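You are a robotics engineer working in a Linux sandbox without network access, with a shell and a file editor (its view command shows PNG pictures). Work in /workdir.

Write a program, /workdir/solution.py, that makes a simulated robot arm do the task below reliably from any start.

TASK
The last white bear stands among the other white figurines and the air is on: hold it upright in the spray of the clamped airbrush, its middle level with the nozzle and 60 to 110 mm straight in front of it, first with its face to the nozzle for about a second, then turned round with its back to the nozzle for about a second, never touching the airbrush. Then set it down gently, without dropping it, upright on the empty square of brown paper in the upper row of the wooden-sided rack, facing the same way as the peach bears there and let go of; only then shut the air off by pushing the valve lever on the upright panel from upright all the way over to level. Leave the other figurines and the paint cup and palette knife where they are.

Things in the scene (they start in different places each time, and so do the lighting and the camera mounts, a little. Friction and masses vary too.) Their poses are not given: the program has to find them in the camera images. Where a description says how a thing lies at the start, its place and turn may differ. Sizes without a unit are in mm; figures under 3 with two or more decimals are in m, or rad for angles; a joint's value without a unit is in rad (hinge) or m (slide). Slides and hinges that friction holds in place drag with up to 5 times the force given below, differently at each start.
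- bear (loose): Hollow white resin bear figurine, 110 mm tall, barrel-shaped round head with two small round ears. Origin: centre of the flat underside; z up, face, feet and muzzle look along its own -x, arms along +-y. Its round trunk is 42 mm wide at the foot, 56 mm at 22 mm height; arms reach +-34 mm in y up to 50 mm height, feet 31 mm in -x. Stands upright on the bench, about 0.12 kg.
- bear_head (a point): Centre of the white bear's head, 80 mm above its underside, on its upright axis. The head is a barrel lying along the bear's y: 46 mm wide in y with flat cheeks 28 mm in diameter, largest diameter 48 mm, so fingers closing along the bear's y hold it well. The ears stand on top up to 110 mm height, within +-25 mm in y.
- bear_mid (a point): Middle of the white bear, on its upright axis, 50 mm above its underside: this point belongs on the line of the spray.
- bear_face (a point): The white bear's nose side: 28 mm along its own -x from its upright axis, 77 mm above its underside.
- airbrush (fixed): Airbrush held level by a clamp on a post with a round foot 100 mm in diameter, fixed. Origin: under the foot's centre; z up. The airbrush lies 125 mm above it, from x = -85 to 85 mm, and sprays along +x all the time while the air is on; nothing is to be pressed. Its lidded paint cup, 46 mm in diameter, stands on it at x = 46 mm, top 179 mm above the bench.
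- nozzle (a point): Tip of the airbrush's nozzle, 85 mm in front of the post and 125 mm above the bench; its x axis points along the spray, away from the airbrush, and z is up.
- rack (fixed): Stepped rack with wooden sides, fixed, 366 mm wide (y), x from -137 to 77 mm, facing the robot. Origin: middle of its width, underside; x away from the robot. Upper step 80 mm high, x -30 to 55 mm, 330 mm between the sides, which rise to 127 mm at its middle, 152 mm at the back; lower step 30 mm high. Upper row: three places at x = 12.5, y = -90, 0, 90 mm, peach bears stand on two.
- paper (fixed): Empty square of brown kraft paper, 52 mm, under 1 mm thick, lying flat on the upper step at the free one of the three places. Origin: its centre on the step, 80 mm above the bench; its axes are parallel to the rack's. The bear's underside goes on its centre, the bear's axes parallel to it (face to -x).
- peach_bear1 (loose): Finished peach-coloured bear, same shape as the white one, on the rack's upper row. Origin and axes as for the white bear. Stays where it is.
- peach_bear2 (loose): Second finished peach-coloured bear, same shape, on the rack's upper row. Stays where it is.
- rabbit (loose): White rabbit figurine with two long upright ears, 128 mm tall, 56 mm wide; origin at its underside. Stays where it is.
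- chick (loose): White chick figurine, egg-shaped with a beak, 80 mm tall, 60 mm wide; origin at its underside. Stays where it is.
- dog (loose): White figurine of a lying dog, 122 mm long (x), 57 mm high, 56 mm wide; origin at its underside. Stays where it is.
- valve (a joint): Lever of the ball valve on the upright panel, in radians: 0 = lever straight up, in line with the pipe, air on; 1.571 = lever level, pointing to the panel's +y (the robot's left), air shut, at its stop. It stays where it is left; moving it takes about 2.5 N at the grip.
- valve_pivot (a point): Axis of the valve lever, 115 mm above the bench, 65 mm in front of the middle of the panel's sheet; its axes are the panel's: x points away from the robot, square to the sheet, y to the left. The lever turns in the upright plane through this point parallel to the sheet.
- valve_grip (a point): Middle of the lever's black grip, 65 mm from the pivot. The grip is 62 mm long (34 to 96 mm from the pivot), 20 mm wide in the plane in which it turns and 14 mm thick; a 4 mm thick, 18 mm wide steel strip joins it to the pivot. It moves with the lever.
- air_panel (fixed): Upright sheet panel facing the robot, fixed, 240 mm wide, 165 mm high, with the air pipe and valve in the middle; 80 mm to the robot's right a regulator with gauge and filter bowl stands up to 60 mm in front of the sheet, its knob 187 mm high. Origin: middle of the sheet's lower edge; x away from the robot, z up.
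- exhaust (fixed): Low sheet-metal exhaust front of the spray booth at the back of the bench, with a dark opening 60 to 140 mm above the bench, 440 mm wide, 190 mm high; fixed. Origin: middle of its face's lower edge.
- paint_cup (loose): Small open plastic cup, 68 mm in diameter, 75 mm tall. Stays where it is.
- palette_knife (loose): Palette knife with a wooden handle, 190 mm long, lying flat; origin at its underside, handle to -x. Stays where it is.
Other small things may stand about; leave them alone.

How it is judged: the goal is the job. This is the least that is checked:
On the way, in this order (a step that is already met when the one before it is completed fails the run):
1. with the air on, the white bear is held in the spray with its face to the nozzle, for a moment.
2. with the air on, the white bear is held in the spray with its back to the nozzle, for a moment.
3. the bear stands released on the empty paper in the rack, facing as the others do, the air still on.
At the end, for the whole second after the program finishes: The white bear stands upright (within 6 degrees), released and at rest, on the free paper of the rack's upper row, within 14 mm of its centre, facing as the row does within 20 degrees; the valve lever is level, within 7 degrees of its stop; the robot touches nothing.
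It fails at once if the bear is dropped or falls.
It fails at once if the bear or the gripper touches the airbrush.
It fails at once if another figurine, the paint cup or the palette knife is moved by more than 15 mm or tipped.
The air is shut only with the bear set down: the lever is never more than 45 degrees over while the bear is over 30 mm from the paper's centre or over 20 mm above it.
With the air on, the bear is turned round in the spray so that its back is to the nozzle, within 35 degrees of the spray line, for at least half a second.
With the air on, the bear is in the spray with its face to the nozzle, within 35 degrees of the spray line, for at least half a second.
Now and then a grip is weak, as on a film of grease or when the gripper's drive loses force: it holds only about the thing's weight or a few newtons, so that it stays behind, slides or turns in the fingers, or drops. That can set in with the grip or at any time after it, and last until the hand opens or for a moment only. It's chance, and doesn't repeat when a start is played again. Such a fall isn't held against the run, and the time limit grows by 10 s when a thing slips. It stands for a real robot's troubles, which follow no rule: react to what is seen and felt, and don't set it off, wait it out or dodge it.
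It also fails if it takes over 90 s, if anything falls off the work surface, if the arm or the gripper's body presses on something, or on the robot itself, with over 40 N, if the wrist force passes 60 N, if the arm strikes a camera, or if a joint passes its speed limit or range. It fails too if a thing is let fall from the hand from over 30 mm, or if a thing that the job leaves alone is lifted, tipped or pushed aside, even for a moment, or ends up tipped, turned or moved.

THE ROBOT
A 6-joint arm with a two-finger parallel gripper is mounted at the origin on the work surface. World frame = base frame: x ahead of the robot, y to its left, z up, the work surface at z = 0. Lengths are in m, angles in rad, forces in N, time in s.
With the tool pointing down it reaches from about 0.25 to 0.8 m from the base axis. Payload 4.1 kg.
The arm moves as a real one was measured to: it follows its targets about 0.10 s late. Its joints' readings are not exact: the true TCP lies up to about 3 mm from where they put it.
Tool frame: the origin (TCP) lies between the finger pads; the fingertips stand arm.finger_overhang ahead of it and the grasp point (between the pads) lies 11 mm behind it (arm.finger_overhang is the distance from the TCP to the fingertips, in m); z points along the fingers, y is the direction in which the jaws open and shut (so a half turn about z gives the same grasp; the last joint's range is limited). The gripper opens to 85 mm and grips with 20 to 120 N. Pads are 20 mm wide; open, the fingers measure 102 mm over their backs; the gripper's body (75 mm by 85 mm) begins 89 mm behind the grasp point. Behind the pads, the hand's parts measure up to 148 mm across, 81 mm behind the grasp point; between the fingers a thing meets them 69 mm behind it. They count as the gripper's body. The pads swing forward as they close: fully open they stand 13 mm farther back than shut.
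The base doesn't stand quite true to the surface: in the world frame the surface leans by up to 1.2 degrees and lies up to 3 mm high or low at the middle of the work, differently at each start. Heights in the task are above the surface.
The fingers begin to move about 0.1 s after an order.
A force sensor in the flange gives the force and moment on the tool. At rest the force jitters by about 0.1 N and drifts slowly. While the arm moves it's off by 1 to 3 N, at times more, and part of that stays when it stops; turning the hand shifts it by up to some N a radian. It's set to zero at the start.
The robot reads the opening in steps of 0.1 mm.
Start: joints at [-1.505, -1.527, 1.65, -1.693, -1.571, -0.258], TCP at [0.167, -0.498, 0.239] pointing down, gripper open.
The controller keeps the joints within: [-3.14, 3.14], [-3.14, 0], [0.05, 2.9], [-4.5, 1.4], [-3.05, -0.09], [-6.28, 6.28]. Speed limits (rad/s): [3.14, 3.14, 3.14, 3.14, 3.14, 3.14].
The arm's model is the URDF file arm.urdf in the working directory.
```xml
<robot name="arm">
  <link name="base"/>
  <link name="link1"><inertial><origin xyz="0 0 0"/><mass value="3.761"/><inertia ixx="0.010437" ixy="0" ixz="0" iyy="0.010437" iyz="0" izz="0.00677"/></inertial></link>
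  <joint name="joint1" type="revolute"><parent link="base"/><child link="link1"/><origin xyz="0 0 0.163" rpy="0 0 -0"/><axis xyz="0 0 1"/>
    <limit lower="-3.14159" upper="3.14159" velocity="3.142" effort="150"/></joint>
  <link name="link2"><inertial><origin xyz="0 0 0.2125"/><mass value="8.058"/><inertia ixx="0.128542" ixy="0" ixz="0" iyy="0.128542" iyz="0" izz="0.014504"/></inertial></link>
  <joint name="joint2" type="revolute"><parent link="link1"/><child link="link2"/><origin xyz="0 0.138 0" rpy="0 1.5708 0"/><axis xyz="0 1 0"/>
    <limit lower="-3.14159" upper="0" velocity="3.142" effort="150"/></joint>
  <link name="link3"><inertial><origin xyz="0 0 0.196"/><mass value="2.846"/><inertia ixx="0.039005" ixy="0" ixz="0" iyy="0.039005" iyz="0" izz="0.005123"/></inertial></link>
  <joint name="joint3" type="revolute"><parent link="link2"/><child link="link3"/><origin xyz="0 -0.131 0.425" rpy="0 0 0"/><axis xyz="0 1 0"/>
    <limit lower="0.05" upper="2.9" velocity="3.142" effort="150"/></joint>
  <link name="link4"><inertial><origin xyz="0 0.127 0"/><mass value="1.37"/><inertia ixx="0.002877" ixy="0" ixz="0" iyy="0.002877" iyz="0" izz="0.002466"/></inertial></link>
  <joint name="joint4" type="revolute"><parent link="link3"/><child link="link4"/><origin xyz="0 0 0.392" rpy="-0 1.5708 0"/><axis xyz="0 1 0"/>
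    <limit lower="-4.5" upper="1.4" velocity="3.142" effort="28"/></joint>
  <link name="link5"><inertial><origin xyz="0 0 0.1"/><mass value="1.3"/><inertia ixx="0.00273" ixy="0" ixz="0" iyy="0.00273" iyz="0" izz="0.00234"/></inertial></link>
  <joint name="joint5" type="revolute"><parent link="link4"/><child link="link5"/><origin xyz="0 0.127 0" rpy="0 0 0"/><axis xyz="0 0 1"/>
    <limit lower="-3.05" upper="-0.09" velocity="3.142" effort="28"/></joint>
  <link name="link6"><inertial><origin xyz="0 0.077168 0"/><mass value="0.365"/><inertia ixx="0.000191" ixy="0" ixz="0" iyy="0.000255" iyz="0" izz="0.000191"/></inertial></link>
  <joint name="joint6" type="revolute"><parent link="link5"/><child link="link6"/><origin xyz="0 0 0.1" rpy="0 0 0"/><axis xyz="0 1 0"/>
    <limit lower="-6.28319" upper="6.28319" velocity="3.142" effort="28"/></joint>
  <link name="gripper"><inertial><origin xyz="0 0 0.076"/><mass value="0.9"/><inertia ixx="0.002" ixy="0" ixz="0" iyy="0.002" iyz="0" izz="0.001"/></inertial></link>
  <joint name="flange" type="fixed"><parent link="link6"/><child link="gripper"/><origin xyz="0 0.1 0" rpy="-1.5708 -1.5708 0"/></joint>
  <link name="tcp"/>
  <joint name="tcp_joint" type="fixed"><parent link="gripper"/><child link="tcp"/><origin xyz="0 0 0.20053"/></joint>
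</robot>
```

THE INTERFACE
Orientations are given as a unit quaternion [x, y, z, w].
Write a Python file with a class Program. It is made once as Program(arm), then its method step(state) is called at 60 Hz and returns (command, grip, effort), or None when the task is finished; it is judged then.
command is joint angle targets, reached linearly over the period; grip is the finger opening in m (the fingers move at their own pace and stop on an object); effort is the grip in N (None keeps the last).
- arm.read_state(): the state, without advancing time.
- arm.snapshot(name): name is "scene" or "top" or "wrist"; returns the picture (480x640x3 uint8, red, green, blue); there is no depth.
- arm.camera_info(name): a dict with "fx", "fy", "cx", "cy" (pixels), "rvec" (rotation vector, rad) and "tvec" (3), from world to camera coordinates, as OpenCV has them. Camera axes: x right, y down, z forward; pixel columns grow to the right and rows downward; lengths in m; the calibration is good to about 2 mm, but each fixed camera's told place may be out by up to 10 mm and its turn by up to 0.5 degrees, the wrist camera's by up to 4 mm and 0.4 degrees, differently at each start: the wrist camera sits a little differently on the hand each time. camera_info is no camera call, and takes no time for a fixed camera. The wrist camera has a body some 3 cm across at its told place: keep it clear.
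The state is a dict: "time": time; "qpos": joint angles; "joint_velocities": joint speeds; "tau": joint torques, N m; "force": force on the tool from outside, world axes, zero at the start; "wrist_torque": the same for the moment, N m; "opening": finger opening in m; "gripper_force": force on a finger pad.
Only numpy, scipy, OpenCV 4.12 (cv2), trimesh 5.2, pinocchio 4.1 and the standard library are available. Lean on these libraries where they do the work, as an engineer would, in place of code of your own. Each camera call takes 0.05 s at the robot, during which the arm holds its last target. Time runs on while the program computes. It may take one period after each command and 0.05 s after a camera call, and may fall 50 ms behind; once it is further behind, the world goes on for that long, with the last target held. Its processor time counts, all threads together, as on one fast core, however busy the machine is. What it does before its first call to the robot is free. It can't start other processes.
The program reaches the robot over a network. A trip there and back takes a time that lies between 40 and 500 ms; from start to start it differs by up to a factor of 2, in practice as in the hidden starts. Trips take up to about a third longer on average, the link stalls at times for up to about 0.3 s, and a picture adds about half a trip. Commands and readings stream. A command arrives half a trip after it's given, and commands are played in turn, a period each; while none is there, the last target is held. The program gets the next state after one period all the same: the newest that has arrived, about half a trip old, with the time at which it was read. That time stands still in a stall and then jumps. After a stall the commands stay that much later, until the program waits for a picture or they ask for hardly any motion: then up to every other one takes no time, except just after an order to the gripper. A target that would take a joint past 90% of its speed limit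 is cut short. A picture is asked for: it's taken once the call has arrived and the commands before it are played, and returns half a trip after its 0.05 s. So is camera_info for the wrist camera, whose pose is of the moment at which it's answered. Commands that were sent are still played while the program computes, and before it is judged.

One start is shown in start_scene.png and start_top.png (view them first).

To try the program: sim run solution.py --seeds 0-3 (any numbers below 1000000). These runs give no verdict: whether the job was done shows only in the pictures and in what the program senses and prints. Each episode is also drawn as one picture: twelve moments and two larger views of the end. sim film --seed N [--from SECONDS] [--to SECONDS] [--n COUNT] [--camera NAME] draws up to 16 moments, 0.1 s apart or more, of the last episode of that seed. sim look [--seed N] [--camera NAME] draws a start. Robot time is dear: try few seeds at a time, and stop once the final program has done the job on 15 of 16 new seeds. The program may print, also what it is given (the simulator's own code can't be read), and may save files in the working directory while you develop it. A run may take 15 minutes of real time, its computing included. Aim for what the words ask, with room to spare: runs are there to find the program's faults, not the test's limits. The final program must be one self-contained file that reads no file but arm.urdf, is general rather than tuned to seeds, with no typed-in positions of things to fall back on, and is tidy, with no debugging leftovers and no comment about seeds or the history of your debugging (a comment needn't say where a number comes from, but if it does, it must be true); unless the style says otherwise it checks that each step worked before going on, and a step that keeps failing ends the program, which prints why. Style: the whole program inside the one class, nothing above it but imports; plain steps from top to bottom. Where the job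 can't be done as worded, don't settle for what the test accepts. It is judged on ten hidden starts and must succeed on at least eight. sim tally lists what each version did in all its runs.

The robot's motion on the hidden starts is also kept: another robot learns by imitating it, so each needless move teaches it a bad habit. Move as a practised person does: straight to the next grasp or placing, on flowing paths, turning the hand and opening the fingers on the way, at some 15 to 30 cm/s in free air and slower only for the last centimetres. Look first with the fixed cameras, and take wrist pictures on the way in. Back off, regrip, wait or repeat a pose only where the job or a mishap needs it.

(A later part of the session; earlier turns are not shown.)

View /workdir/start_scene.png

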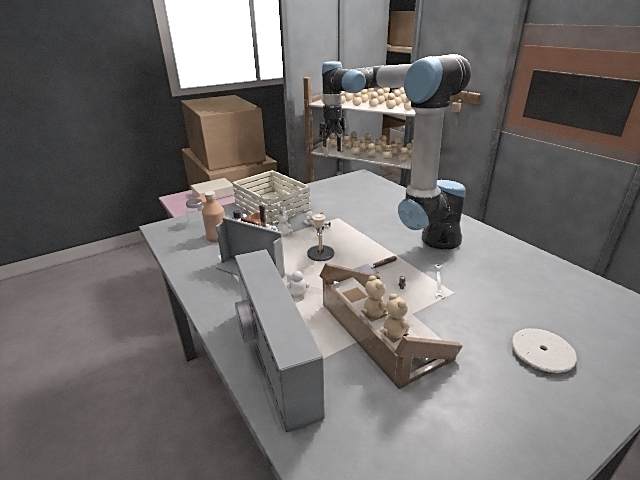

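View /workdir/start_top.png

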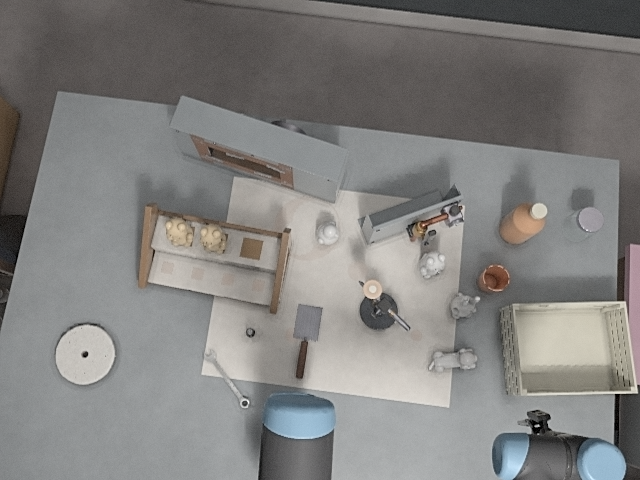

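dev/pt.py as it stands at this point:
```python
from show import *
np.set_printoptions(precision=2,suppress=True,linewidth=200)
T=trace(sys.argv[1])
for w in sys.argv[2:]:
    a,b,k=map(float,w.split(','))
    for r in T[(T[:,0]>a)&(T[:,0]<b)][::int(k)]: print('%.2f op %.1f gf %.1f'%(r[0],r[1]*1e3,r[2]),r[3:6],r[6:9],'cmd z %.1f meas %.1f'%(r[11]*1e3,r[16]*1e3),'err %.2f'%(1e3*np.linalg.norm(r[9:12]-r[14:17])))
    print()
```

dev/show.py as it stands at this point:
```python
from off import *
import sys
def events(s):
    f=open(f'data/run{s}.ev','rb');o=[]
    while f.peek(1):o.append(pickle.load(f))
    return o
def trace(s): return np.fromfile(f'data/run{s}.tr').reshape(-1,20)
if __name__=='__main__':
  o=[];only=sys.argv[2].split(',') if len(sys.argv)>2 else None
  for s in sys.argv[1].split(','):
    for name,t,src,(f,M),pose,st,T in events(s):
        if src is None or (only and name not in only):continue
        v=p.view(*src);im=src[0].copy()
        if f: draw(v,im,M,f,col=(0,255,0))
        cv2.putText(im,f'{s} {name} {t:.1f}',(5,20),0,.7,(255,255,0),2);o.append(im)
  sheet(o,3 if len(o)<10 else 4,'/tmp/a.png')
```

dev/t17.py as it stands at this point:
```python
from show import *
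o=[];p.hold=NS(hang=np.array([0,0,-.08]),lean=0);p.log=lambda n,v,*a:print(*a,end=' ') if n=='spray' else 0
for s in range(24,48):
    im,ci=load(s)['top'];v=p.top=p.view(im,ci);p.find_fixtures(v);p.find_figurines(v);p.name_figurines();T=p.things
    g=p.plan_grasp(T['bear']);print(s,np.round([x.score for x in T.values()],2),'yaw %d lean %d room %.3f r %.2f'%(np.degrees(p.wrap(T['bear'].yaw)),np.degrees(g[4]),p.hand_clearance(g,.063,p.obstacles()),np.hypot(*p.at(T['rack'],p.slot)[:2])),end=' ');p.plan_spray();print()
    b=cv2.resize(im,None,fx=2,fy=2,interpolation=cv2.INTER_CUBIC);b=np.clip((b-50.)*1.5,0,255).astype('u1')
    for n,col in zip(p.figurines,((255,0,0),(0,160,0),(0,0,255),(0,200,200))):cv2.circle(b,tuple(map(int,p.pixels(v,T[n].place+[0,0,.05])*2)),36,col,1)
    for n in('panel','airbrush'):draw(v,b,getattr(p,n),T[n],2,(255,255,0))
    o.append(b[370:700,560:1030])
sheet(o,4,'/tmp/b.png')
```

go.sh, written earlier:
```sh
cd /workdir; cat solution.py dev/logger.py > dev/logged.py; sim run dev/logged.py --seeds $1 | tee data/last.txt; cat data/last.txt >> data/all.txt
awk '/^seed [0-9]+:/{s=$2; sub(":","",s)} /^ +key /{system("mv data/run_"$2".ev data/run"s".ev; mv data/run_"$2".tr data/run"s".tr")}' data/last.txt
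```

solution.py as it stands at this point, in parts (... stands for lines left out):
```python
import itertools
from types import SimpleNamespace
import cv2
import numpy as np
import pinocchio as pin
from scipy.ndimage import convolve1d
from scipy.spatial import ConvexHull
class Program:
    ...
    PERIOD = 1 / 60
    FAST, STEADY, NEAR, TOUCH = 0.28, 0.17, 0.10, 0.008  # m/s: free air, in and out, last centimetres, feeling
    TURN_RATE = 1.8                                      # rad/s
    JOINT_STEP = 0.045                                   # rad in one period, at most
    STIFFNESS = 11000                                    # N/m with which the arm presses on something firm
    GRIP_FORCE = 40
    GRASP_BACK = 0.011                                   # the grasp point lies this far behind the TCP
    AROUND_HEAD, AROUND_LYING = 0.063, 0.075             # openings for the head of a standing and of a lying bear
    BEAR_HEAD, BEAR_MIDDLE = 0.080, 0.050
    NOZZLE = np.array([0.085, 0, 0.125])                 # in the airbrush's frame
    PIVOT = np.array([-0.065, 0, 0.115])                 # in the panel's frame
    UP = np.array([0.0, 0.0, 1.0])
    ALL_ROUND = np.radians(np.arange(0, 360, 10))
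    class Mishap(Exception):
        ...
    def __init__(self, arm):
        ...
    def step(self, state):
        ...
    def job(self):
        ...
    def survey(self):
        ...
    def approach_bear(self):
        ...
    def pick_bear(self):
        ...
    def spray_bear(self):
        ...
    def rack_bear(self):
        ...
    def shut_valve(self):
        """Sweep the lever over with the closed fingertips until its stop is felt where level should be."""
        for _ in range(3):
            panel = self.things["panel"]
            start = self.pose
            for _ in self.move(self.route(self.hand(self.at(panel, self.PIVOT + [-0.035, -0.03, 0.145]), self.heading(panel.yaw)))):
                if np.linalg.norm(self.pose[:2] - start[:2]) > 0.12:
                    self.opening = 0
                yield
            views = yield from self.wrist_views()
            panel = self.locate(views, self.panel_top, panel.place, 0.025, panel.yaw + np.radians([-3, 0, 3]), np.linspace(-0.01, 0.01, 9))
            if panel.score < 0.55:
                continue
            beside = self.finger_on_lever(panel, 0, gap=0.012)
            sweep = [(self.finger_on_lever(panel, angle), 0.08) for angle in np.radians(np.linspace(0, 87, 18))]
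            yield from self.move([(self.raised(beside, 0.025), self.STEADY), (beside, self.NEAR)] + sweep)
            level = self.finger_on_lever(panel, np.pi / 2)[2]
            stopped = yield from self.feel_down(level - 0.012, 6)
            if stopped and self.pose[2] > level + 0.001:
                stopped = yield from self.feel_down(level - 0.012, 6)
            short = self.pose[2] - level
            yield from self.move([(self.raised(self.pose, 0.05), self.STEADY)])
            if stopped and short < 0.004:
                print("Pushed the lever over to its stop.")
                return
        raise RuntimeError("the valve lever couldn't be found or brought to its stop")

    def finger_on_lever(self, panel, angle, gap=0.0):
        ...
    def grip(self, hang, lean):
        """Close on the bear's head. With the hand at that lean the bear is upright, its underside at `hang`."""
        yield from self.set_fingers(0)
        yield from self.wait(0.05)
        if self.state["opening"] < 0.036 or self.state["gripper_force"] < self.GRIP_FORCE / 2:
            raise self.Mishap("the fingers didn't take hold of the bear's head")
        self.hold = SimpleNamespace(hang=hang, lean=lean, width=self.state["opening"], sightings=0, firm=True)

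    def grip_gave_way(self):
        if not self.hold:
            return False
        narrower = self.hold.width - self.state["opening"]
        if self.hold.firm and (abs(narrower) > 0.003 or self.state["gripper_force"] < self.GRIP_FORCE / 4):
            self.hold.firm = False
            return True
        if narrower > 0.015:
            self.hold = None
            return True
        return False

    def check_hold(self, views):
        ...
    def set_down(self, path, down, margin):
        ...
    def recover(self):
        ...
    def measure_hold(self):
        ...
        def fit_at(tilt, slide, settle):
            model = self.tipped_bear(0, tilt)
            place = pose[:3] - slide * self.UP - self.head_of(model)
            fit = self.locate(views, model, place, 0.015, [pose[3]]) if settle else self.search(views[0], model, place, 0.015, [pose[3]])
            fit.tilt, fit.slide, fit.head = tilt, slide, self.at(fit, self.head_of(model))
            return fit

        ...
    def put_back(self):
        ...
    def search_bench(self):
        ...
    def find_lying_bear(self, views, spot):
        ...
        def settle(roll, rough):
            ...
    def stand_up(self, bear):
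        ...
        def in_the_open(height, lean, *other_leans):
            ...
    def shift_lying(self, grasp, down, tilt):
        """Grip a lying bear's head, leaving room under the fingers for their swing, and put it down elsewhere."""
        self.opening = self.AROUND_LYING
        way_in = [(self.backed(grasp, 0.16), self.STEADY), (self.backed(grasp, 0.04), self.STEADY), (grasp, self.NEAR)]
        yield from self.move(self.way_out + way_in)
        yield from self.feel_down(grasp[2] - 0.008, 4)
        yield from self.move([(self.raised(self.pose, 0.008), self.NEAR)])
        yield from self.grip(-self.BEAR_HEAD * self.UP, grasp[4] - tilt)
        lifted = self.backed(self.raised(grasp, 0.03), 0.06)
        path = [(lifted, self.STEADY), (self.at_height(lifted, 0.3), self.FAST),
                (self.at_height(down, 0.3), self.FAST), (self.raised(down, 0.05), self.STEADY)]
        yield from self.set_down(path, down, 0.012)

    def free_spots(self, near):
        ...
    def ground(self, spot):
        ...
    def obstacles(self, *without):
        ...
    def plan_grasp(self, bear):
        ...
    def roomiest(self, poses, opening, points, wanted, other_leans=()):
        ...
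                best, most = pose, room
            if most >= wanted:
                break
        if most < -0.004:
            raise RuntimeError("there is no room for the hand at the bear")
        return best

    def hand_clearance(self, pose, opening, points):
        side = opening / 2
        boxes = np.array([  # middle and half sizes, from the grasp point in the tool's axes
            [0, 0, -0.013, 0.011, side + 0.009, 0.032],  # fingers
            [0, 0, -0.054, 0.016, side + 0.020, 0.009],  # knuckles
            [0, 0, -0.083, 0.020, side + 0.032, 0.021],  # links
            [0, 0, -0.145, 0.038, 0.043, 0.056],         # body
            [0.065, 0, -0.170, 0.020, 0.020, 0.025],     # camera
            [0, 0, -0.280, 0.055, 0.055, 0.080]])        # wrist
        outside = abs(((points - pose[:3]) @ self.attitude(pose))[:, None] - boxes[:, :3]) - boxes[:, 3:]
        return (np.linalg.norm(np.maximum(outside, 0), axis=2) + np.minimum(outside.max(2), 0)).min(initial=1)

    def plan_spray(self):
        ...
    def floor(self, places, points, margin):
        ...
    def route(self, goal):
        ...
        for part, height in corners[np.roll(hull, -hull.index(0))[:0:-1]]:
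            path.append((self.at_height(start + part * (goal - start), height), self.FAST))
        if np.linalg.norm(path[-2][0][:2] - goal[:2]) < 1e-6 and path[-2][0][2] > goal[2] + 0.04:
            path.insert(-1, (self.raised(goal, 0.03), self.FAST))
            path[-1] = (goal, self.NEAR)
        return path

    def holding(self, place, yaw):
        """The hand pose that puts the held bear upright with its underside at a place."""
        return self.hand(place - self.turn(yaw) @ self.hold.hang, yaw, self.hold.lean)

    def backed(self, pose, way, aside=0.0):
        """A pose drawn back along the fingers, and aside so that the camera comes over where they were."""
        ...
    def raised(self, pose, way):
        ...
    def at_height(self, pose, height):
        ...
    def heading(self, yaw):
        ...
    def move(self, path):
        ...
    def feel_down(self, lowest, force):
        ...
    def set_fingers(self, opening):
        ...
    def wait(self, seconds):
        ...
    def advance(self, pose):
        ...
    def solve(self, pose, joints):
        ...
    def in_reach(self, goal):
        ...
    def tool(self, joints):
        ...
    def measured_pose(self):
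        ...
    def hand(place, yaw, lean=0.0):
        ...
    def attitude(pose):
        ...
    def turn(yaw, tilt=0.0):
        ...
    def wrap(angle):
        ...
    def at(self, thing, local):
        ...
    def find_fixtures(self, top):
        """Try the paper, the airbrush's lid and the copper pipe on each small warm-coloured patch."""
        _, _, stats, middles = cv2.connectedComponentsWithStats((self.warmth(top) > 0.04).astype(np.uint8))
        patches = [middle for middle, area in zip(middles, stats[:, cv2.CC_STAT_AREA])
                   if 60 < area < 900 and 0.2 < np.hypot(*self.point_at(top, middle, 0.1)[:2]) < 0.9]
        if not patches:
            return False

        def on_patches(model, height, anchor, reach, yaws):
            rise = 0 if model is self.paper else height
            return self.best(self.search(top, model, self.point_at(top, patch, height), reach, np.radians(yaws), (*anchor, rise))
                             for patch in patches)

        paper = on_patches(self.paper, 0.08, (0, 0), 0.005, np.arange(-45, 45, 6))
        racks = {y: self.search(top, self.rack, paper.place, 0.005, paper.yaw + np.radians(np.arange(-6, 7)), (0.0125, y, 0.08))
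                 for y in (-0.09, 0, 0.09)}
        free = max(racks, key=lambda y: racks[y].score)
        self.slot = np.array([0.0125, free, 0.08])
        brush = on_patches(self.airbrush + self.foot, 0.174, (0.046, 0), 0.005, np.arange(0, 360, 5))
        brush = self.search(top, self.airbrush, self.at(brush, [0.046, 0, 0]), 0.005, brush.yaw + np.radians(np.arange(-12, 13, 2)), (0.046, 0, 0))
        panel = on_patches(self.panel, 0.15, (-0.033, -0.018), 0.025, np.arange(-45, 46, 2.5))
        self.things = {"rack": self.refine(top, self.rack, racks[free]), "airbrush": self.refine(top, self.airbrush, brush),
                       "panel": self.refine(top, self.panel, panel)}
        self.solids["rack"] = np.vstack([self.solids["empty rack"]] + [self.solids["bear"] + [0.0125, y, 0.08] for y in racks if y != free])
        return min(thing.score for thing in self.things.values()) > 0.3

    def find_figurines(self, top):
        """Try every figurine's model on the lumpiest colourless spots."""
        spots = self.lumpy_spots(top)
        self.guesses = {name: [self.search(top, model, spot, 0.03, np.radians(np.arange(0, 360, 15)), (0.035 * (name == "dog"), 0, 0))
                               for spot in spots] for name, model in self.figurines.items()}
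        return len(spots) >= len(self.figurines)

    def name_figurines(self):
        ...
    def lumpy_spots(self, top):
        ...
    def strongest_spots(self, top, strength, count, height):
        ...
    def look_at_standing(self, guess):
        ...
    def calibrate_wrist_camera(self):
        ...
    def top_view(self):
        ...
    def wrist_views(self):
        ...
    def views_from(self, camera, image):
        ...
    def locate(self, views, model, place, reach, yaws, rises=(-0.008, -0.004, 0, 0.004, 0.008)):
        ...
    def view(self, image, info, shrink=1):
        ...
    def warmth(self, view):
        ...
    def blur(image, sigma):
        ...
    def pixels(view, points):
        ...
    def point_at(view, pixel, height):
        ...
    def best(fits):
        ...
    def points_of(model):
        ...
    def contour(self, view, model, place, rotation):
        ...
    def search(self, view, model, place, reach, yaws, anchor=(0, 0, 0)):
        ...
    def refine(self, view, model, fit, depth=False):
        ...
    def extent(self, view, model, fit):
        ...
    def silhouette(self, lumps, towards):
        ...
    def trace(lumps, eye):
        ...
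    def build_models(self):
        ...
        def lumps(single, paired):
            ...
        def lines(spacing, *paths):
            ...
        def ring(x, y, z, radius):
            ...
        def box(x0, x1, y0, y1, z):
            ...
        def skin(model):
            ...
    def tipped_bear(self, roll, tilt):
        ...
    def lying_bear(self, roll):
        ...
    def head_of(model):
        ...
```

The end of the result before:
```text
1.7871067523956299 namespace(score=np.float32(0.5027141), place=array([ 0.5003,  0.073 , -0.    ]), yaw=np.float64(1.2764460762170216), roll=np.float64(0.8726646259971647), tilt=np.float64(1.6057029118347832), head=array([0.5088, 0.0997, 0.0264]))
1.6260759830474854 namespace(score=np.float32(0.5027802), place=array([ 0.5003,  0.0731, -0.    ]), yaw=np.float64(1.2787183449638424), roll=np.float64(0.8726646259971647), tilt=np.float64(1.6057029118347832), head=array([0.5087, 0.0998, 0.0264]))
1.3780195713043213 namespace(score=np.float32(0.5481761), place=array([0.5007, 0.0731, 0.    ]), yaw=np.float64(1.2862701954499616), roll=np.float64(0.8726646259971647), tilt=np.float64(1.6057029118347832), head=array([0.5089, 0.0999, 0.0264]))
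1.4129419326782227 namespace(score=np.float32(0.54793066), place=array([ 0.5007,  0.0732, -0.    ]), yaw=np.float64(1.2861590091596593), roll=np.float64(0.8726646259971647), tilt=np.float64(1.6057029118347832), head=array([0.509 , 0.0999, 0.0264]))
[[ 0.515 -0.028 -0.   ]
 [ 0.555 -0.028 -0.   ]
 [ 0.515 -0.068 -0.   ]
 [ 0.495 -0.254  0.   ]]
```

```bash
cd /workdir; bash dev/go.sh 5 "(3.6,0.5,0.06)"; bash dev/go.sh 1 "(0.4,0.9,0.052)"
```

```text
seed 5: ran (67.89 s, 2.19 s of it while the program computed)
  peaks (forces smoothed over 0.04 s; joint_speed as a share of its limit): {'wrist_N': 17.58, 'joint_speed': 0.75}
       pose [ 0.49  -0.254  0.08  -0.065  0.   ] room 15
    2.9 look_at_standing [0.49 [ 495 -254    0] 0.5]
       pose [ 0.495 -0.254  0.08   0.009  0.   ] room 18
    5.1 check_hold [0.53 [ 493 -254   -7] 2.2] [ -2.3   0.6 -87.2]
    8.1 check_hold [0.64 [453  51  75] 70.8] [ -2.2   0.7 -87.6]
    Sprayed the face.
    Mishap: the grip gave way
    measure_hold 0.016898800719363158 namespace(hang=array([-0.00841539,  0.01261826, -0.08484579]), lean=np.float64(-0.2094495326410486), width=0.04389, sightings=1, firm=False)
    Mishap: the grip gave way
    16.8 search_bench [0.32 [512  47   0] 305.0]
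    16.8 lying [0.51 [516  70   0] 72.5] [80. 96.]
       pose [ 0.524  0.096  0.031  1.266 -0.209] room 11
       pose [ 0.514 -0.028  0.031 -1.626  0.698] room 25
    21.0 feel False crept 8.1 left -0.1
    29.0 feel True crept 13.5 left 18.5
       pose [ 0.495 -0.254  0.08   0.572 -0.977] room 38
    33.5 feel False crept 8.1 left -0.1
    Mishap: the grip gave way
    measure_hold inf namespace(hang=array([-0.  , -0.  , -0.08]), lean=np.float64(-0.9773843811168247), width=0.04488, sightings=0, firm=False)
    42.8 feel True crept 16.6 left 15.4
       pose [ 0.495 -0.254  0.08   0.009  0.   ] room 18
    45.7 look_at_standing [0.49 [ 512 -256    0] 92.6]
       pose [ 0.512 -0.256  0.08   1.615  0.209] room 15
    48.8 check_hold [0.57 [ 512 -257   -5] 89.7] [ -0.7   0.1 -85.1]
    52.4 check_hold [0.61 [453  51  76] 249.1] [ -0.8  -0.  -84.4]
    Sprayed the back.
    56.0 rack_bear [1.60 [558 399  85] -5.1]
    56.0 check_hold [0.61 [531 400 192] -7.3] [ -0.4   0.1 -83.4]
    58.0 feel True crept 4.5 left 21.5
    58.5 rack_bear [0.53 [559 398  87] -4.3]
    Racked the bear, 2 mm and 1 degrees off the paper's centre and axes.
    62.1 shut_valve [1.06 [ 635 -301   -3] -2.1]
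    65.8 feel True crept 6.8 left 9.2
    Pushed the lever over to its stop.
    Done.
seed 1: ran (32.66 s, 1.68 s of it while the program computed)
  peaks (forces smoothed over 0.04 s; joint_speed as a share of its limit): {'wrist_N': 14.01, 'joint_speed': 0.63}
       pose [ 0.526 -0.259  0.08   0.607 -0.209] room 15
    3.2 look_at_standing [0.63 [ 534 -275    0] 38.4]
       pose [ 0.534 -0.275  0.08   0.67  -0.314] room 16
    5.2 check_hold [0.56 [ 534 -275    0] 38.7] [ -0.5   0.2 -80.1]
    Mishap: the grip gave way
    measure_hold 0.01790876160576825 namespace(hang=array([ 0.00428312,  0.00015534, -0.09550393]), lean=np.float64(-0.314173026362236), width=0.04411, sightings=1, firm=False)
    6.9 feel True crept -0.4 left 24.1
       pose [ 0.534 -0.275  0.08   0.67  -0.314] room 16
    8.8 look_at_standing [0.54 [ 532 -275    0] 39.1]
       pose [ 0.532 -0.275  0.08   0.682 -0.209] room 14
    10.8 check_hold [0.47 [ 532 -276    0] 32.5] [ -0.3  -0.1 -80.4]
    13.8 check_hold [0.47 [531 -62  71] 48.4] [ -0.2   0.9 -84. ]
    Sprayed the face.
    16.9 check_hold [0.47 [530 -64  77] -126.6] [  1.5   0.3 -80.1]
    Sprayed the back.
    19.9 rack_bear [1.58 [531 466  81] -1.7]
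    19.9 check_hold [0.52 [424 461 166] -8.6] [ -0.7  -0.2 -80.7]
    22.6 feel True crept 8.3 left 17.7
    23.1 rack_bear [0.56 [530 466  79] -6.1]
    Racked the bear, 1 mm and 4 degrees off the paper's centre and axes.
    27.0 shut_valve [1.03 [ 657 -292    1] -14.5]
    30.6 feel True crept 6.4 left 9.7
    Pushed the lever over to its stop.
    Done.
```

```bash
cd /workdir; sim film --seed 5 --from 19 --to 49 --n 16; cd dev; python3 pt.py 5 33,38,0.15
```

```text
picture: /workdir/pics/part_2_5.png
Traceback (most recent call last):
  File "/workdir/dev/pt.py", line 6, in <module>
    for r in T[(T[:,0]>a)&(T[:,0]<b)][::int(k)]: print('%.2f op %.1f gf %.1f'%(r[0],r[1]*1e3,r[2]),r[3:6],r[6:9],'cmd z %.1f meas %.1f'%(r[11]*1e3,r[16]*1e3),'err %.2f'%(1e3*np.linalg.norm(r[9:12]-r[14:17])))
             ~~~~~~~~~~~~~~~~~~~~~~~~^^^^^^^^^^
ValueError: slice step cannot be zero
```

View /workdir/pics/part_2_5.png

```bash
cd /workdir/dev; python3 pt.py 5 33,38,8
```

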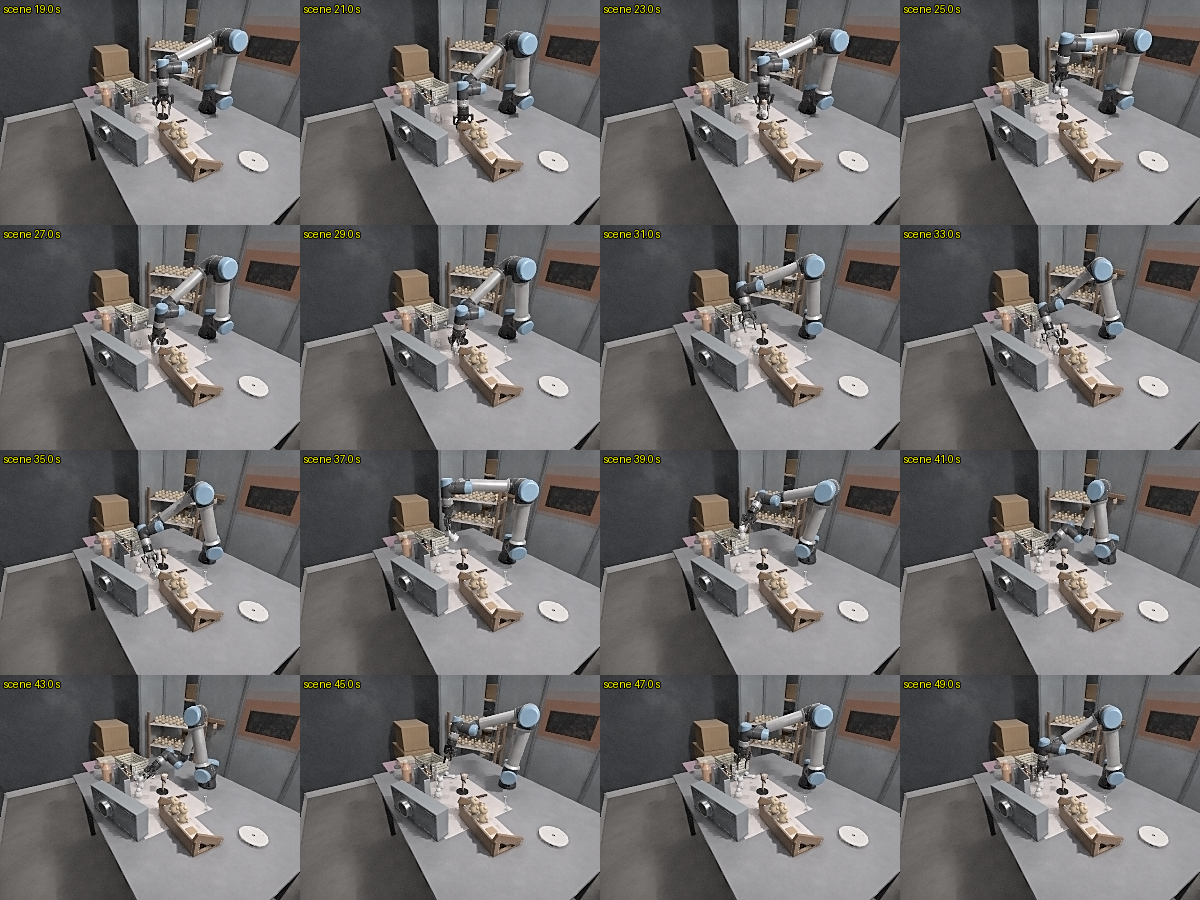

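```text
33.01 op 75.0 gf 0.0 [ 1.16 -3.5   0.63] [-1.18 -0.01 -0.18] cmd z 26.7 meas 27.9 err 1.26
33.14 op 75.0 gf 0.0 [ 1.19 -4.02  0.69] [-1.18  0.   -0.2 ] cmd z 25.6 meas 26.9 err 1.26
33.27 op 75.0 gf 0.0 [ 1.81 -3.59  0.65] [-1.16 -0.03 -0.22] cmd z 24.5 meas 25.9 err 1.33
33.40 op 75.0 gf 0.0 [ 1.05 -3.87  0.56] [-1.17  0.01 -0.19] cmd z 23.5 meas 24.8 err 1.34
33.54 op 75.0 gf 0.0 [ 1.01 -4.13  0.33] [-1.19  0.01 -0.2 ] cmd z 22.8 meas 23.7 err 0.83
33.67 op 75.0 gf 0.0 [ 0.68 -3.9   0.11] [-1.21  0.01 -0.2 ] cmd z 24.9 meas 22.9 err 1.93
33.81 op 75.0 gf 0.0 [ 0.95 -4.26  0.25] [-1.21  0.01 -0.21] cmd z 29.3 meas 24.4 err 4.86
33.94 op 75.0 gf 0.0 [ 1.04 -3.84  0.96] [-1.16  0.02 -0.19] cmd z 30.8 meas 28.4 err 2.34
34.08 op 75.0 gf 0.0 [ 0.93 -3.17  0.75] [-1.15  0.01 -0.17] cmd z 30.8 meas 30.6 err 0.24
34.21 op 75.0 gf 0.0 [ 1.14 -3.37  0.42] [-1.16 -0.01 -0.18] cmd z 30.8 meas 30.8 err 0.03
34.33 op 59.1 gf 0.0 [ 0.9  -3.21  0.56] [-1.17  0.   -0.18] cmd z 30.8 meas 30.8 err 0.00
34.48 op 44.9 gf 41.2 [ 2.   -3.56  5.75] [-0.14 -0.27 -0.36] cmd z 30.8 meas 31.2 err 0.53
34.61 op 44.9 gf 41.2 [ 1.8  -3.59  5.87] [-0.16 -0.28 -0.38] cmd z 32.1 meas 31.2 err 1.20
34.73 op 44.9 gf 41.0 [ 2.16 -3.27  3.86] [-0.42 -0.26 -0.35] cmd z 42.2 meas 31.2 err 12.40
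34.88 op 44.9 gf 40.9 [ 1.19 -3.14 -1.3 ] [-1.42  0.02 -0.18] cmd z 61.1 meas 34.2 err 30.21
35.00 op 44.9 gf 40.9 [ 1.03 -2.81 -1.68] [-1.4   0.03 -0.18] cmd z 81.4 meas 45.9 err 39.76
35.13 op 44.9 gf 40.9 [ 0.96 -2.94 -1.51] [-1.44  0.04 -0.19] cmd z 103.8 meas 64.9 err 42.49
35.27 op 44.9 gf 40.9 [ 1.   -3.94 -1.41] [-1.45  0.03 -0.17] cmd z 134.8 meas 86.6 err 49.27
35.39 op 44.9 gf 40.9 [ 1.02 -3.74 -1.34] [-1.54  0.05 -0.18] cmd z 171.7 meas 107.7 err 64.12
35.53 op 44.9 gf 40.9 [ 1.43 -3.35 -1.38] [-1.47  0.04 -0.17] cmd z 209.0 meas 141.9 err 67.16
35.67 op 44.9 gf 40.9 [ 0.42 -3.58 -0.9 ] [-1.43  0.04 -0.16] cmd z 246.4 meas 181.1 err 65.32
35.79 op 44.9 gf 40.9 [ 1.18 -3.55 -1.31] [-1.43  0.04 -0.19] cmd z 280.7 meas 213.7 err 66.98
35.93 op 44.9 gf 40.9 [ 1.24 -3.44 -0.48] [-1.37  0.04 -0.17] cmd z 298.0 meas 253.2 err 45.28
36.07 op 44.9 gf 40.9 [ 1.4  -2.42 -0.33] [-1.25  0.01 -0.18] cmd z 300.0 meas 284.3 err 21.49
36.21 op 44.9 gf 40.9 [ 1.19 -3.29  0.43] [-1.2  -0.1  -0.15] cmd z 300.0 meas 298.1 err 18.14
36.33 op 44.9 gf 40.9 [ 1.83 -2.61  0.12] [-1.1  -0.26 -0.16] cmd z 300.0 meas 299.7 err 19.43
36.48 op 44.9 gf 40.9 [ 1.49 -2.23 -0.45] [-0.88 -0.35 -0.12] cmd z 300.0 meas 299.7 err 18.88
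36.61 op 44.9 gf 40.9 [ 0.71 -1.95  0.2 ] [-0.65 -0.34 -0.05] cmd z 300.0 meas 299.6 err 18.90
36.74 op 44.9 gf 40.9 [-0.07 -1.23 -0.83] [-0.47 -0.3  -0.03] cmd z 300.0 meas 299.7 err 18.89
36.88 op 44.9 gf 40.9 [-0.02 -0.82 -0.87] [-0.25 -0.2  -0.01] cmd z 300.0 meas 299.7 err 18.90
37.01 op 44.9 gf 40.9 [-0.23 -0.21 -0.44] [-0.11 -0.07  0.02] cmd z 300.0 meas 299.8 err 18.85
37.14 op 44.9 gf 40.9 [-0.58 -0.19 -1.38] [0.04 0.1  0.04] cmd z 300.0 meas 299.9 err 18.94
37.19 op 44.9 gf 40.9 [-1.38 -0.73 -0.24] [0.05 0.19 0.05] cmd z 300.0 meas 299.9 err 25.70
37.19 op 44.9 gf 40.9 [-1.38 -0.73 -0.24] [0.05 0.19 0.05] cmd z 300.0 meas 299.9 err 36.48
37.54 op 44.9 gf 40.9 [-0.6  -0.51 -0.88] [0.18 0.43 0.1 ] cmd z 300.0 meas 300.1 err 28.12
37.67 op 44.9 gf 40.9 [-3.21 -0.56 -1.9 ] [0.11 0.77 0.1 ] cmd z 300.0 meas 299.8 err 29.77
37.80 op 44.9 gf 40.9 [-3.16 -1.49 -2.2 ] [-0.03  1.    0.1 ] cmd z 300.0 meas 299.7 err 30.57
37.93 op 44.9 gf 41.1 [-3.27 -1.11 -2.82] [-0.13  1.27  0.12] cmd z 300.0 meas 299.5 err 30.64
```

```bash
cd /workdir/dev; python3 pt.py 5 38,44,10; python3 show.py 5 look_at_standing,check_hold,lying
```

```text
38.02 op 46.9 gf 13.6 [-4.35 -1.73 -2.34] [-0.22  1.36  0.14] cmd z 300.0 meas 299.4 err 30.71
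38.19 op 44.4 gf 46.5 [-4.5  -3.47 -3.98] [-0.58  1.57  0.15] cmd z 300.0 meas 299.3 err 16.71
38.36 op 44.4 gf 46.6 [-3.01 -7.12 -5.65] [-1.2   1.75 -0.1 ] cmd z 300.0 meas 299.1 err 3.47
38.81 op 44.4 gf 46.6 [-3.75 -4.31 -4.73] [-1.02  1.64  0.12] cmd z 296.7 meas 299.8 err 3.43
38.98 op 44.4 gf 46.6 [-2.98 -4.3  -3.15] [-0.91  1.46  0.09] cmd z 269.7 meas 295.7 err 28.45
39.15 op 44.4 gf 46.6 [-4.17 -4.81 -2.76] [-0.81  1.69  0.09] cmd z 227.6 meas 266.8 err 42.96
39.31 op 44.4 gf 46.6 [-4.35 -3.46 -3.96] [-0.59  1.95  0.09] cmd z 184.5 meas 227.0 err 45.46
39.48 op 44.4 gf 46.6 [-5.57 -2.54 -5.09] [-0.31  2.11  0.12] cmd z 146.1 meas 181.5 err 35.70
39.65 op 44.4 gf 46.6 [-4.24 -1.36 -5.74] [-0.29  2.17  0.09] cmd z 125.3 meas 145.1 err 19.86
39.82 op 44.4 gf 46.6 [-4.94 -2.52 -5.54] [-0.29  2.08  0.07] cmd z 112.3 meas 124.5 err 13.33
39.98 op 44.4 gf 46.6 [-5.27 -2.26 -4.53] [-0.29  2.13  0.09] cmd z 104.9 meas 112.5 err 15.62
40.13 op 44.4 gf 46.6 [-3.76 -2.47 -5.22] [-0.3   2.05  0.08] cmd z 98.3 meas 105.2 err 17.43
40.32 op 44.4 gf 46.6 [-3.88 -2.38 -4.83] [-0.26  2.03  0.09] cmd z 93.1 meas 97.9 err 12.29
40.48 op 44.4 gf 46.6 [-4.3  -2.61 -5.13] [-0.31  2.04  0.08] cmd z 92.0 meas 93.0 err 2.99
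40.65 op 44.4 gf 46.6 [-4.01 -2.26 -4.69] [-0.27  2.01  0.08] cmd z 90.9 meas 91.8 err 0.92
40.82 op 44.4 gf 46.6 [-4.62 -2.63 -4.29] [-0.27  2.03  0.09] cmd z 89.6 meas 90.8 err 1.15
40.98 op 44.4 gf 46.6 [-4.04 -2.42 -4.51] [-0.28  2.01  0.07] cmd z 88.3 meas 89.4 err 1.15
41.14 op 44.4 gf 46.6 [-4.18 -2.47 -3.76] [-0.26  2.    0.07] cmd z 86.9 meas 88.2 err 1.22
41.31 op 44.4 gf 46.6 [-3.83 -2.44 -4.3 ] [-0.26  1.99  0.06] cmd z 85.6 meas 86.8 err 1.23
41.48 op 44.4 gf 46.6 [-4.19 -2.05 -4.45] [-0.25  2.    0.08] cmd z 84.3 meas 85.5 err 1.22
41.65 op 44.4 gf 46.6 [-3.93 -2.14 -4.74] [-0.28  2.01  0.08] cmd z 82.9 meas 84.1 err 1.16
41.81 op 44.4 gf 46.6 [-3.85 -2.42 -4.76] [-0.27  2.    0.07] cmd z 81.6 meas 82.8 err 1.22
41.98 op 44.4 gf 46.6 [-4.55 -1.91 -4.55] [-0.26  2.02  0.09] cmd z 80.3 meas 81.5 err 1.23
42.14 op 44.4 gf 46.6 [-4.64 -2.49 -4.66] [-0.27  2.03  0.09] cmd z 78.9 meas 80.2 err 1.23
42.32 op 44.4 gf 46.6 [-4.35 -2.58 -4.72] [-0.3   2.04  0.08] cmd z 77.6 meas 78.8 err 1.15
42.48 op 44.4 gf 46.6 [-4.54 -2.24 -4.83] [-0.28  2.04  0.08] cmd z 76.3 meas 77.5 err 1.22
42.65 op 44.4 gf 46.6 [-4.4  -2.56 -4.44] [-0.28  2.03  0.1 ] cmd z 74.9 meas 76.1 err 1.15
42.81 op 44.4 gf 46.8 [-4.41 -1.87  1.57] [-0.12  0.46  0.19] cmd z 75.4 meas 75.2 err 0.24
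42.98 op 52.9 gf 0.0 [-4.54 -2.22 -4.03] [-0.28  1.78  0.08] cmd z 75.4 meas 75.4 err 0.05
43.15 op 63.0 gf 0.0 [-4.44 -2.7  -4.33] [-0.29  1.79  0.08] cmd z 75.8 meas 75.4 err 0.57
43.31 op 63.0 gf 0.0 [-3.59 -3.   -4.53] [-0.3   1.79  0.08] cmd z 82.6 meas 75.9 err 11.78
43.48 op 63.0 gf 0.0 [-3.43 -2.41 -4.25] [-0.29  1.75  0.06] cmd z 97.6 meas 83.0 err 25.94
43.65 op 63.0 gf 0.0 [-3.82 -3.1  -4.47] [-0.29  1.81  0.08] cmd z 118.4 meas 98.6 err 27.08
43.81 op 63.0 gf 0.0 [-5.   -2.19 -5.26] [-0.3   1.95  0.09] cmd z 157.0 meas 119.4 err 38.14
43.98 op 63.0 gf 0.0 [-4.11 -2.95 -3.05] [-0.31  1.75  0.05] cmd z 184.7 meas 158.5 err 26.25
```

```bash
cd /workdir; awk 'length>124{print NR": "length": "$0}' solution.py; python3 -m pyflakes solution.py 2>&1 | head
```

```text
121: 134:         yield from self.move([(self.backed(grasp, 0.075), self.STEADY), (self.backed(grasp, 0.025), self.STEADY), (grasp, self.NEAR)])
173: 132:             for _ in self.move(self.route(self.hand(self.at(panel, self.PIVOT + [-0.035, -0.03, 0.145]), self.heading(panel.yaw)))):
178: 139:             panel = self.locate(views, self.panel_top, panel.place, 0.025, panel.yaw + np.radians([-3, 0, 3]), np.linspace(-0.01, 0.01, 9))
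199: 129:         return self.hand(self.at(panel, edge + [0, -0.008, self.GRASP_BACK + self.arm.finger_overhang]), self.heading(panel.yaw))
272: 137:             fit = self.locate(views, model, place, 0.015, [pose[3]]) if settle else self.search(views[0], model, place, 0.015, [pose[3]])
395: 134:         return np.vstack([self.at(thing, self.solids[name]) for name, thing in self.things.items() if name not in ("bear", *without)])
437: 141:         rise, roomy_rise = (np.maximum(self.floor(places, points, margin) + self.hold.hang[2] - places[:, 2], 0) for margin in (0.005, 0.02))
450: 147:             radii, heights = np.array([[0.024, 0.034, 0.035, 0.036, 0.060, 0.087, 0.088], [base, base + 0.005, base + 0.012, 0.04, 0.06, 0.14, 1]])
557: 125:             joints = joints + np.linalg.solve(pin.computeFrameJacobian(self.robot, self.robot_data, joints, self.tcp), error)
613: 129:             return self.best(self.search(top, model, self.point_at(top, patch, height), reach, np.radians(yaws), (*anchor, rise))
617: 128:         racks = {y: self.search(top, self.rack, paper.place, 0.005, paper.yaw + np.radians(np.arange(-6, 7)), (0.0125, y, 0.08))
622: 147:         brush = self.search(top, self.airbrush, self.at(brush, [0.046, 0, 0]), 0.005, brush.yaw + np.radians(np.arange(-12, 13, 2)), (0.046, 0, 0))
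626: 140:         self.solids["rack"] = np.vstack([self.solids["empty rack"]] + [self.solids["bear"] + [0.0125, y, 0.08] for y in racks if y != free])
632: 134:         self.guesses = {name: [self.search(top, model, spot, 0.03, np.radians(np.arange(0, 360, 15)), (0.035 * (name == "dog"), 0, 0))
677: 129:         others = (self.locate(views, model, guess.place, 0.03, self.ALL_ROUND, [0]).score for model in (self.rabbit, self.chick))
686: 136:         fingers = self.best(self.search(views[1], self.fingers, rise * self.UP, 0.007, [0.0]) for rise in np.linspace(-0.006, 0.006, 7))
726: 130:         return SimpleNamespace(image=soft, grey=grey, edges=self.blur(cv2.merge([(yy - xx) / contrast, -2 * xy / contrast]), 0.5),
766: 126:         run = (self.pixels(view, place + points + 1e-3 * tangents @ rotation.T) - self.pixels(view, place + points)) @ [1, 1j]
781: 143:             column, row = np.clip(np.round(self.pixels(view, origin + points)).astype(int) + span + 1, 0, np.array(windows.shape[1::-1]) - 1).T
784: 128:             fits.append(SimpleNamespace(score=scores.max(), place=origin, yaw=yaw, shift=shift, middle=origin + points.mean(0)))
868: 130:             return [(x + radius * np.cos(a), y + radius * np.sin(a), z) for a in np.linspace(0, 2 * np.pi, 2 * round(radius) + 1)]
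887: 126:         self.chick = lumps([[0, 0, 25, 29, 29, 30], [-2, 0, 63, 17, 17, 17], [-22, 0, 62, 6, 3, 3]], [[3, 28, 29, 10, 7, 11]])
```

```bash
cd /workdir; cat > /tmp/ed.py <<'E'
s=open('solution.py').read()
def rep(a,b):
    global s
    assert s.count(a)==1,a
    s=s.replace(a,b)
rep('''        yield from self.move([(self.backed(grasp, 0.075), self.STEADY), (self.backed(grasp, 0.025), self.STEADY), (grasp, self.NEAR)])
''','''        yield from self.move(self.way_in(grasp, 0.075))
''')
rep('''        way_in = [(self.backed(grasp, 0.16), self.STEADY), (self.backed(grasp, 0.04), self.STEADY), (grasp, self.NEAR)]
        yield from self.move(self.way_out + way_in)
''','''        yield from self.move(self.way_out + self.way_in(grasp, 0.16))
''')
rep('''    def holding(self, place, yaw):''','''    def way_in(self, grasp, length):
        """Waypoints along the fingers to a grasp, slower for the last bit."""
        return [(self.backed(grasp, length), self.STEADY), (self.backed(grasp, 0.025), self.STEADY), (grasp, self.NEAR)]

    def holding(self, place, yaw):''')
rep('''            panel = self.things["panel"]
            start = self.pose
            for _ in self.move(self.route(self.hand(self.at(panel, self.PIVOT + [-0.035, -0.03, 0.145]), self.heading(panel.yaw)))):
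''','''            panel, start = self.things["panel"], self.pose
            over_lever = self.hand(self.at(panel, self.PIVOT + [-0.035, -0.03, 0.145]), self.heading(panel.yaw))
            for _ in self.move(self.route(over_lever)):
''')
rep('''            panel = self.locate(views, self.panel_top, panel.place, 0.025, panel.yaw + np.radians([-3, 0, 3]), np.linspace(-0.01, 0.01, 9))
''','''            yaws = panel.yaw + np.radians([-3, 0, 3])
            panel = self.locate(views, self.panel_top, panel.place, 0.025, yaws, np.linspace(-0.01, 0.01, 9))
''')
rep('''        return self.hand(self.at(panel, edge + [0, -0.008, self.GRASP_BACK + self.arm.finger_overhang]), self.heading(panel.yaw))
''','''        grasp_point = edge + [0, -0.008, self.GRASP_BACK + self.arm.finger_overhang]
        return self.hand(self.at(panel, grasp_point), self.heading(panel.yaw))
''')
rep('''            place = pose[:3] - slide * self.UP - self.head_of(model)
            fit = self.locate(views, model, place, 0.015, [pose[3]]) if settle else self.search(views[0], model, place, 0.015, [pose[3]])
''','''            where = pose[:3] - slide * self.UP - self.head_of(model), 0.015, [pose[3]]
            fit = self.locate(views, model, *where) if settle else self.search(views[0], model, *where)
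''')
rep('''        return np.vstack([self.at(thing, self.solids[name]) for name, thing in self.things.items() if name not in ("bear", *without)])
''','''        return np.vstack([self.at(thing, self.solids[name]) for name, thing in self.things.items()
                          if name not in ("bear", *without)])
''')
rep('''        rise, roomy_rise = (np.maximum(self.floor(places, points, margin) + self.hold.hang[2] - places[:, 2], 0) for margin in (0.005, 0.02))
''','''        rise, roomy_rise = (np.maximum(self.floor(places, points, margin) + self.hold.hang[2] - places[:, 2], 0)
                            for margin in (0.005, 0.02))
''')
rep('''0.087, 0.088], [base, base''','''0.087, 0.088],
                                       [base, base''')
rep('''            joints = joints + np.linalg.solve(pin.computeFrameJacobian(self.robot, self.robot_data, joints, self.tcp), error)
''','''            jacobian = pin.computeFrameJacobian(self.robot, self.robot_data, joints, self.tcp)
            joints = joints + np.linalg.solve(jacobian, error)
''')
rep('''            rise = 0 if model is self.paper else height
            return self.best(self.search(top, model, self.point_at(top, patch, height), reach, np.radians(yaws), (*anchor, rise))
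                             for patch in patches)

        paper = on_patches(self.paper, 0.08, (0, 0), 0.005, np.arange(-45, 45, 6))
        racks = {y: self.search(top, self.rack, paper.place, 0.005, paper.yaw + np.radians(np.arange(-6, 7)), (0.0125, y, 0.08))
                 for y in (-0.09, 0, 0.09)}
''','''            return self.best(self.search(top, model, self.point_at(top, patch, height), reach, np.radians(yaws), anchor)
                             for patch in patches)

        paper = on_patches(self.paper, 0.08, (0, 0, 0), 0.005, np.arange(-45, 45, 6))
        yaws = paper.yaw + np.radians(np.arange(-6, 7))
        racks = {y: self.search(top, self.rack, paper.place, 0.005, yaws, (0.0125, y, 0.08)) for y in (-0.09, 0, 0.09)}
''')
rep("0.174, (0.046, 0), 0.005","0.174, (0.046, 0, 0.174), 0.005")
rep("0.15, (-0.033, -0.018), 0.025","0.15, (-0.033, -0.018, 0.15), 0.025")
rep('''        brush = self.search(top, self.airbrush, self.at(brush, [0.046, 0, 0]), 0.005, brush.yaw + np.radians(np.arange(-12, 13, 2)), (0.046, 0, 0))
''','''        yaws = brush.yaw + np.radians(np.arange(-12, 13, 2))
        brush = self.search(top, self.airbrush, self.at(brush, (0.046, 0, 0)), 0.005, yaws, (0.046, 0, 0))
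''')
rep('''        self.solids["rack"] = np.vstack([self.solids["empty rack"]] + [self.solids["bear"] + [0.0125, y, 0.08] for y in racks if y != free])
''','''        peach_bears = [self.solids["bear"] + [0.0125, y, 0.08] for y in racks if y != free]
        self.solids["rack"] = np.vstack([self.solids["empty rack"], *peach_bears])
''')
rep('''        spots = self.lumpy_spots(top)
        self.guesses = {name: [self.search(top, model, spot, 0.03, np.radians(np.arange(0, 360, 15)), (0.035 * (name == "dog"), 0, 0))
                               for spot in spots] for name, model in self.figurines.items()}
''','''        spots, yaws = self.lumpy_spots(top), np.radians(np.arange(0, 360, 15))
        self.guesses = {name: [self.search(top, model, spot, 0.03, yaws, (0.035 * (name == "dog"), 0, 0)) for spot in spots]
                        for name, model in self.figurines.items()}
''')
rep('''self.ALL_ROUND, [0]).score for model in (self.rabbit, self.chick))''','''self.ALL_ROUND, [0]).score
                  for model in (self.rabbit, self.chick))''')
rep('''0.007, [0.0]) for rise in''','''0.007, [0.0])
                            for rise in''')
rep('''        return SimpleNamespace(image=soft, grey=grey, edges=self.blur(cv2.merge([(yy - xx) / contrast, -2 * xy / contrast]), 0.5),
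                               rotation=rotation, eye=-rotation.T @ info["tvec"],
''','''        edges = self.blur(cv2.merge([(yy - xx) / contrast, -2 * xy / contrast]), 0.5)
        return SimpleNamespace(image=soft, grey=grey, edges=edges, rotation=rotation, eye=-rotation.T @ info["tvec"],
''')
rep('''        run = (self.pixels(view, place + points + 1e-3 * tangents @ rotation.T) - self.pixels(view, place + points)) @ [1, 1j]
''','''        ahead = points + 1e-3 * tangents @ rotation.T
        run = (self.pixels(view, place + ahead) - self.pixels(view, place + points)) @ [1, 1j]
''')
rep('''            column, row = np.clip(np.round(self.pixels(view, origin + points)).astype(int) + span + 1, 0, np.array(windows.shape[1::-1]) - 1).T
''','''            corners = np.round(self.pixels(view, origin + points)).astype(int) + span + 1
            column, row = np.clip(corners, 0, np.array(windows.shape[1::-1]) - 1).T
''')
rep('''            fits.append(SimpleNamespace(score=scores.max(), place=origin, yaw=yaw, shift=shift, middle=origin + points.mean(0)))
''','''            middle = origin + points.mean(0)
            fits.append(SimpleNamespace(score=scores.max(), place=origin, yaw=yaw, shift=shift, middle=middle))
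''')
rep('''            return [(x + radius * np.cos(a), y + radius * np.sin(a), z) for a in np.linspace(0, 2 * np.pi, 2 * round(radius) + 1)]
''','''            angles = np.linspace(0, 2 * np.pi, 2 * round(radius) + 1)
            return [(x + radius * np.cos(angle), y + radius * np.sin(angle), z) for angle in angles]
''')
rep('''[-22, 0, 62, 6, 3, 3]], [[3, 28''','''[-22, 0, 62, 6, 3, 3]],
                           [[3, 28''')
rep('''    def grip_gave_way(self):
''','''    def grip_gave_way(self):
        """True once when the fingers' opening or force changes, and once more when they shut on nothing."""
''')
rep('''    def hand_clearance(self, pose, opening, points):
''','''    def hand_clearance(self, pose, opening, points):
        """The least distance from the points to the hand, taken as a set of boxes."""
''')
open('solution.py','w').write(s.rstrip()+'\n')
E
python3 /tmp/ed.py; awk 'length>124{print NR": "length}' solution.py; cd dev; OMP_NUM_THREADS=1 python3 t17.py | cut -c1-110; cd ..; bash dev/go.sh 9 "(2.9,0.5,0.06)"
```

```text
24 [1.   0.71 0.92 0.49 0.76 0.57 0.69] yaw 9 lean 0 room 0.040 r 0.56 There is no room on the spray line: the

25 [0.84 0.67 0.75 0.44 0.32 0.96 0.28] yaw 1 lean 0 room 0.046 r 0.69 
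26 [0.78 0.74 0.94 0.59 0.73 0.58 0.52] yaw 22 lean -12 room 0.014 r 0.67 
27 [0.97 0.71 0.93 0.59 0.66 0.7  0.39] yaw 2 lean -6 room 0.021 r 0.57 
28 [1.   0.8  0.79 0.66 0.38 0.7  0.49] yaw -14 lean -12 room 0.008 r 0.68 
29 [0.84 0.84 0.88 0.44 0.77 0.75 0.45] yaw -3 lean 0 room 0.056 r 0.62 
30 [0.73 0.7  0.92 0.38 0.59 0.68 0.27] yaw 15 lean 0 room 0.024 r 0.66 
31 [0.89 0.78 0.95 0.47 0.64 0.6  0.54] yaw 14 lean 0 room 0.051 r 0.65 
32 [0.99 0.75 0.87 0.51 0.58 0.63 0.45] yaw 0 lean 0 room 0.025 r 0.67 
33 [0.9  0.74 0.93 0.51 0.75 0.63 0.46] yaw -2 lean 0 room 0.016 r 0.67 
34 [0.87 0.68 0.74 0.51 0.44 0.72 0.36] yaw 20 lean 0 room 0.068 r 0.63 There is no room on the spray line: th

35 [0.81 0.75 0.9  0.49 0.73 0.88 0.51] yaw 31 lean 0 room 0.025 r 0.58 
36 [1.09 0.71 0.86 0.47 0.59 0.68 0.39] yaw 4 lean 0 room 0.039 r 0.55 
37 [0.93 0.74 0.93 0.54 0.61 0.59 0.53] yaw 20 lean 0 room 0.035 r 0.67 
38 [0.83 0.66 0.72 0.41 0.49 0.72 0.54] yaw 20 lean 0 room 0.075 r 0.65 
39 [0.9  0.67 0.82 0.57 0.51 0.73 0.59] yaw 0 lean 0 room 0.014 r 0.71 
40 [0.87 0.77 0.93 0.53 0.58 0.51 0.48] yaw -14 lean 0 room 0.032 r 0.70 
41 [0.94 0.74 0.86 0.48 0.65 0.56 0.45] yaw 27 lean 0 room 0.018 r 0.64 
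42 [1.01 0.7  0.78 0.58 0.42 0.59 0.54] yaw 21 lean 0 room 0.014 r 0.59 
43 [0.93 0.65 1.04 0.51 0.75 0.72 0.6 ] yaw 29 lean 0 room 0.024 r 0.58 
44 [0.83 0.76 0.87 0.48 0.68 0.77 0.49] yaw 36 lean 0 room 0.036 r 0.64 
45 [0.85 0.75 0.92 0.46 0.41 0.63 0.57] yaw 29 lean 0 room 0.036 r 0.66 
46 [0.85 0.7  0.94 0.5  0.49 0.6  0.49] yaw 21 lean -29 room 0.004 r 0.65 
47 [1.06 0.72 0.91 0.46 0.63 0.56 0.46] yaw -11 lean 0 room 0.025 r 0.66 
seed 9: stopped at 19.91 s: the force at the wrist passed 60 N (19.91 s, 2.73 s of it while the program computed)
  peaks (forces smoothed over 0.04 s; joint_speed as a share of its limit): {'wrist_N': 60.73, 'joint_speed': 0.61}
       pose [ 0.565 -0.183  0.08   0.511  0.   ] room 20
    3.7 look_at_standing [0.62 [ 561 -187    0] 26.6]
       pose [ 0.561 -0.187  0.08   0.464  0.   ] room 19
    5.6 check_hold [0.53 [ 558 -189   -1] 26.0] [ -3.3  -0.3 -81.6]
    8.3 check_hold [0.51 [566  -5  75] 55.1] [ -3.4   0.5 -81.3]
    Mishap: the grip gave way
    measure_hold inf namespace(hang=array([-3.31740357e-03,  9.78320610e-05, -8.14447525e-02]), lean=np.float64(0.0), width=0.04422, sightings=2, firm=False)
    Mishap: the grip gave way
    16.8 search_bench [0.29 [609 -47   0] 223.1]
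    16.8 lying [0.38 [655 -91   0] 73.8] [270.  98.]
       pose [ 0.662 -0.064  0.031  1.288 -0.209] room 3
       pose [0.624 0.019 0.031 2.649 0.698] room 46
```

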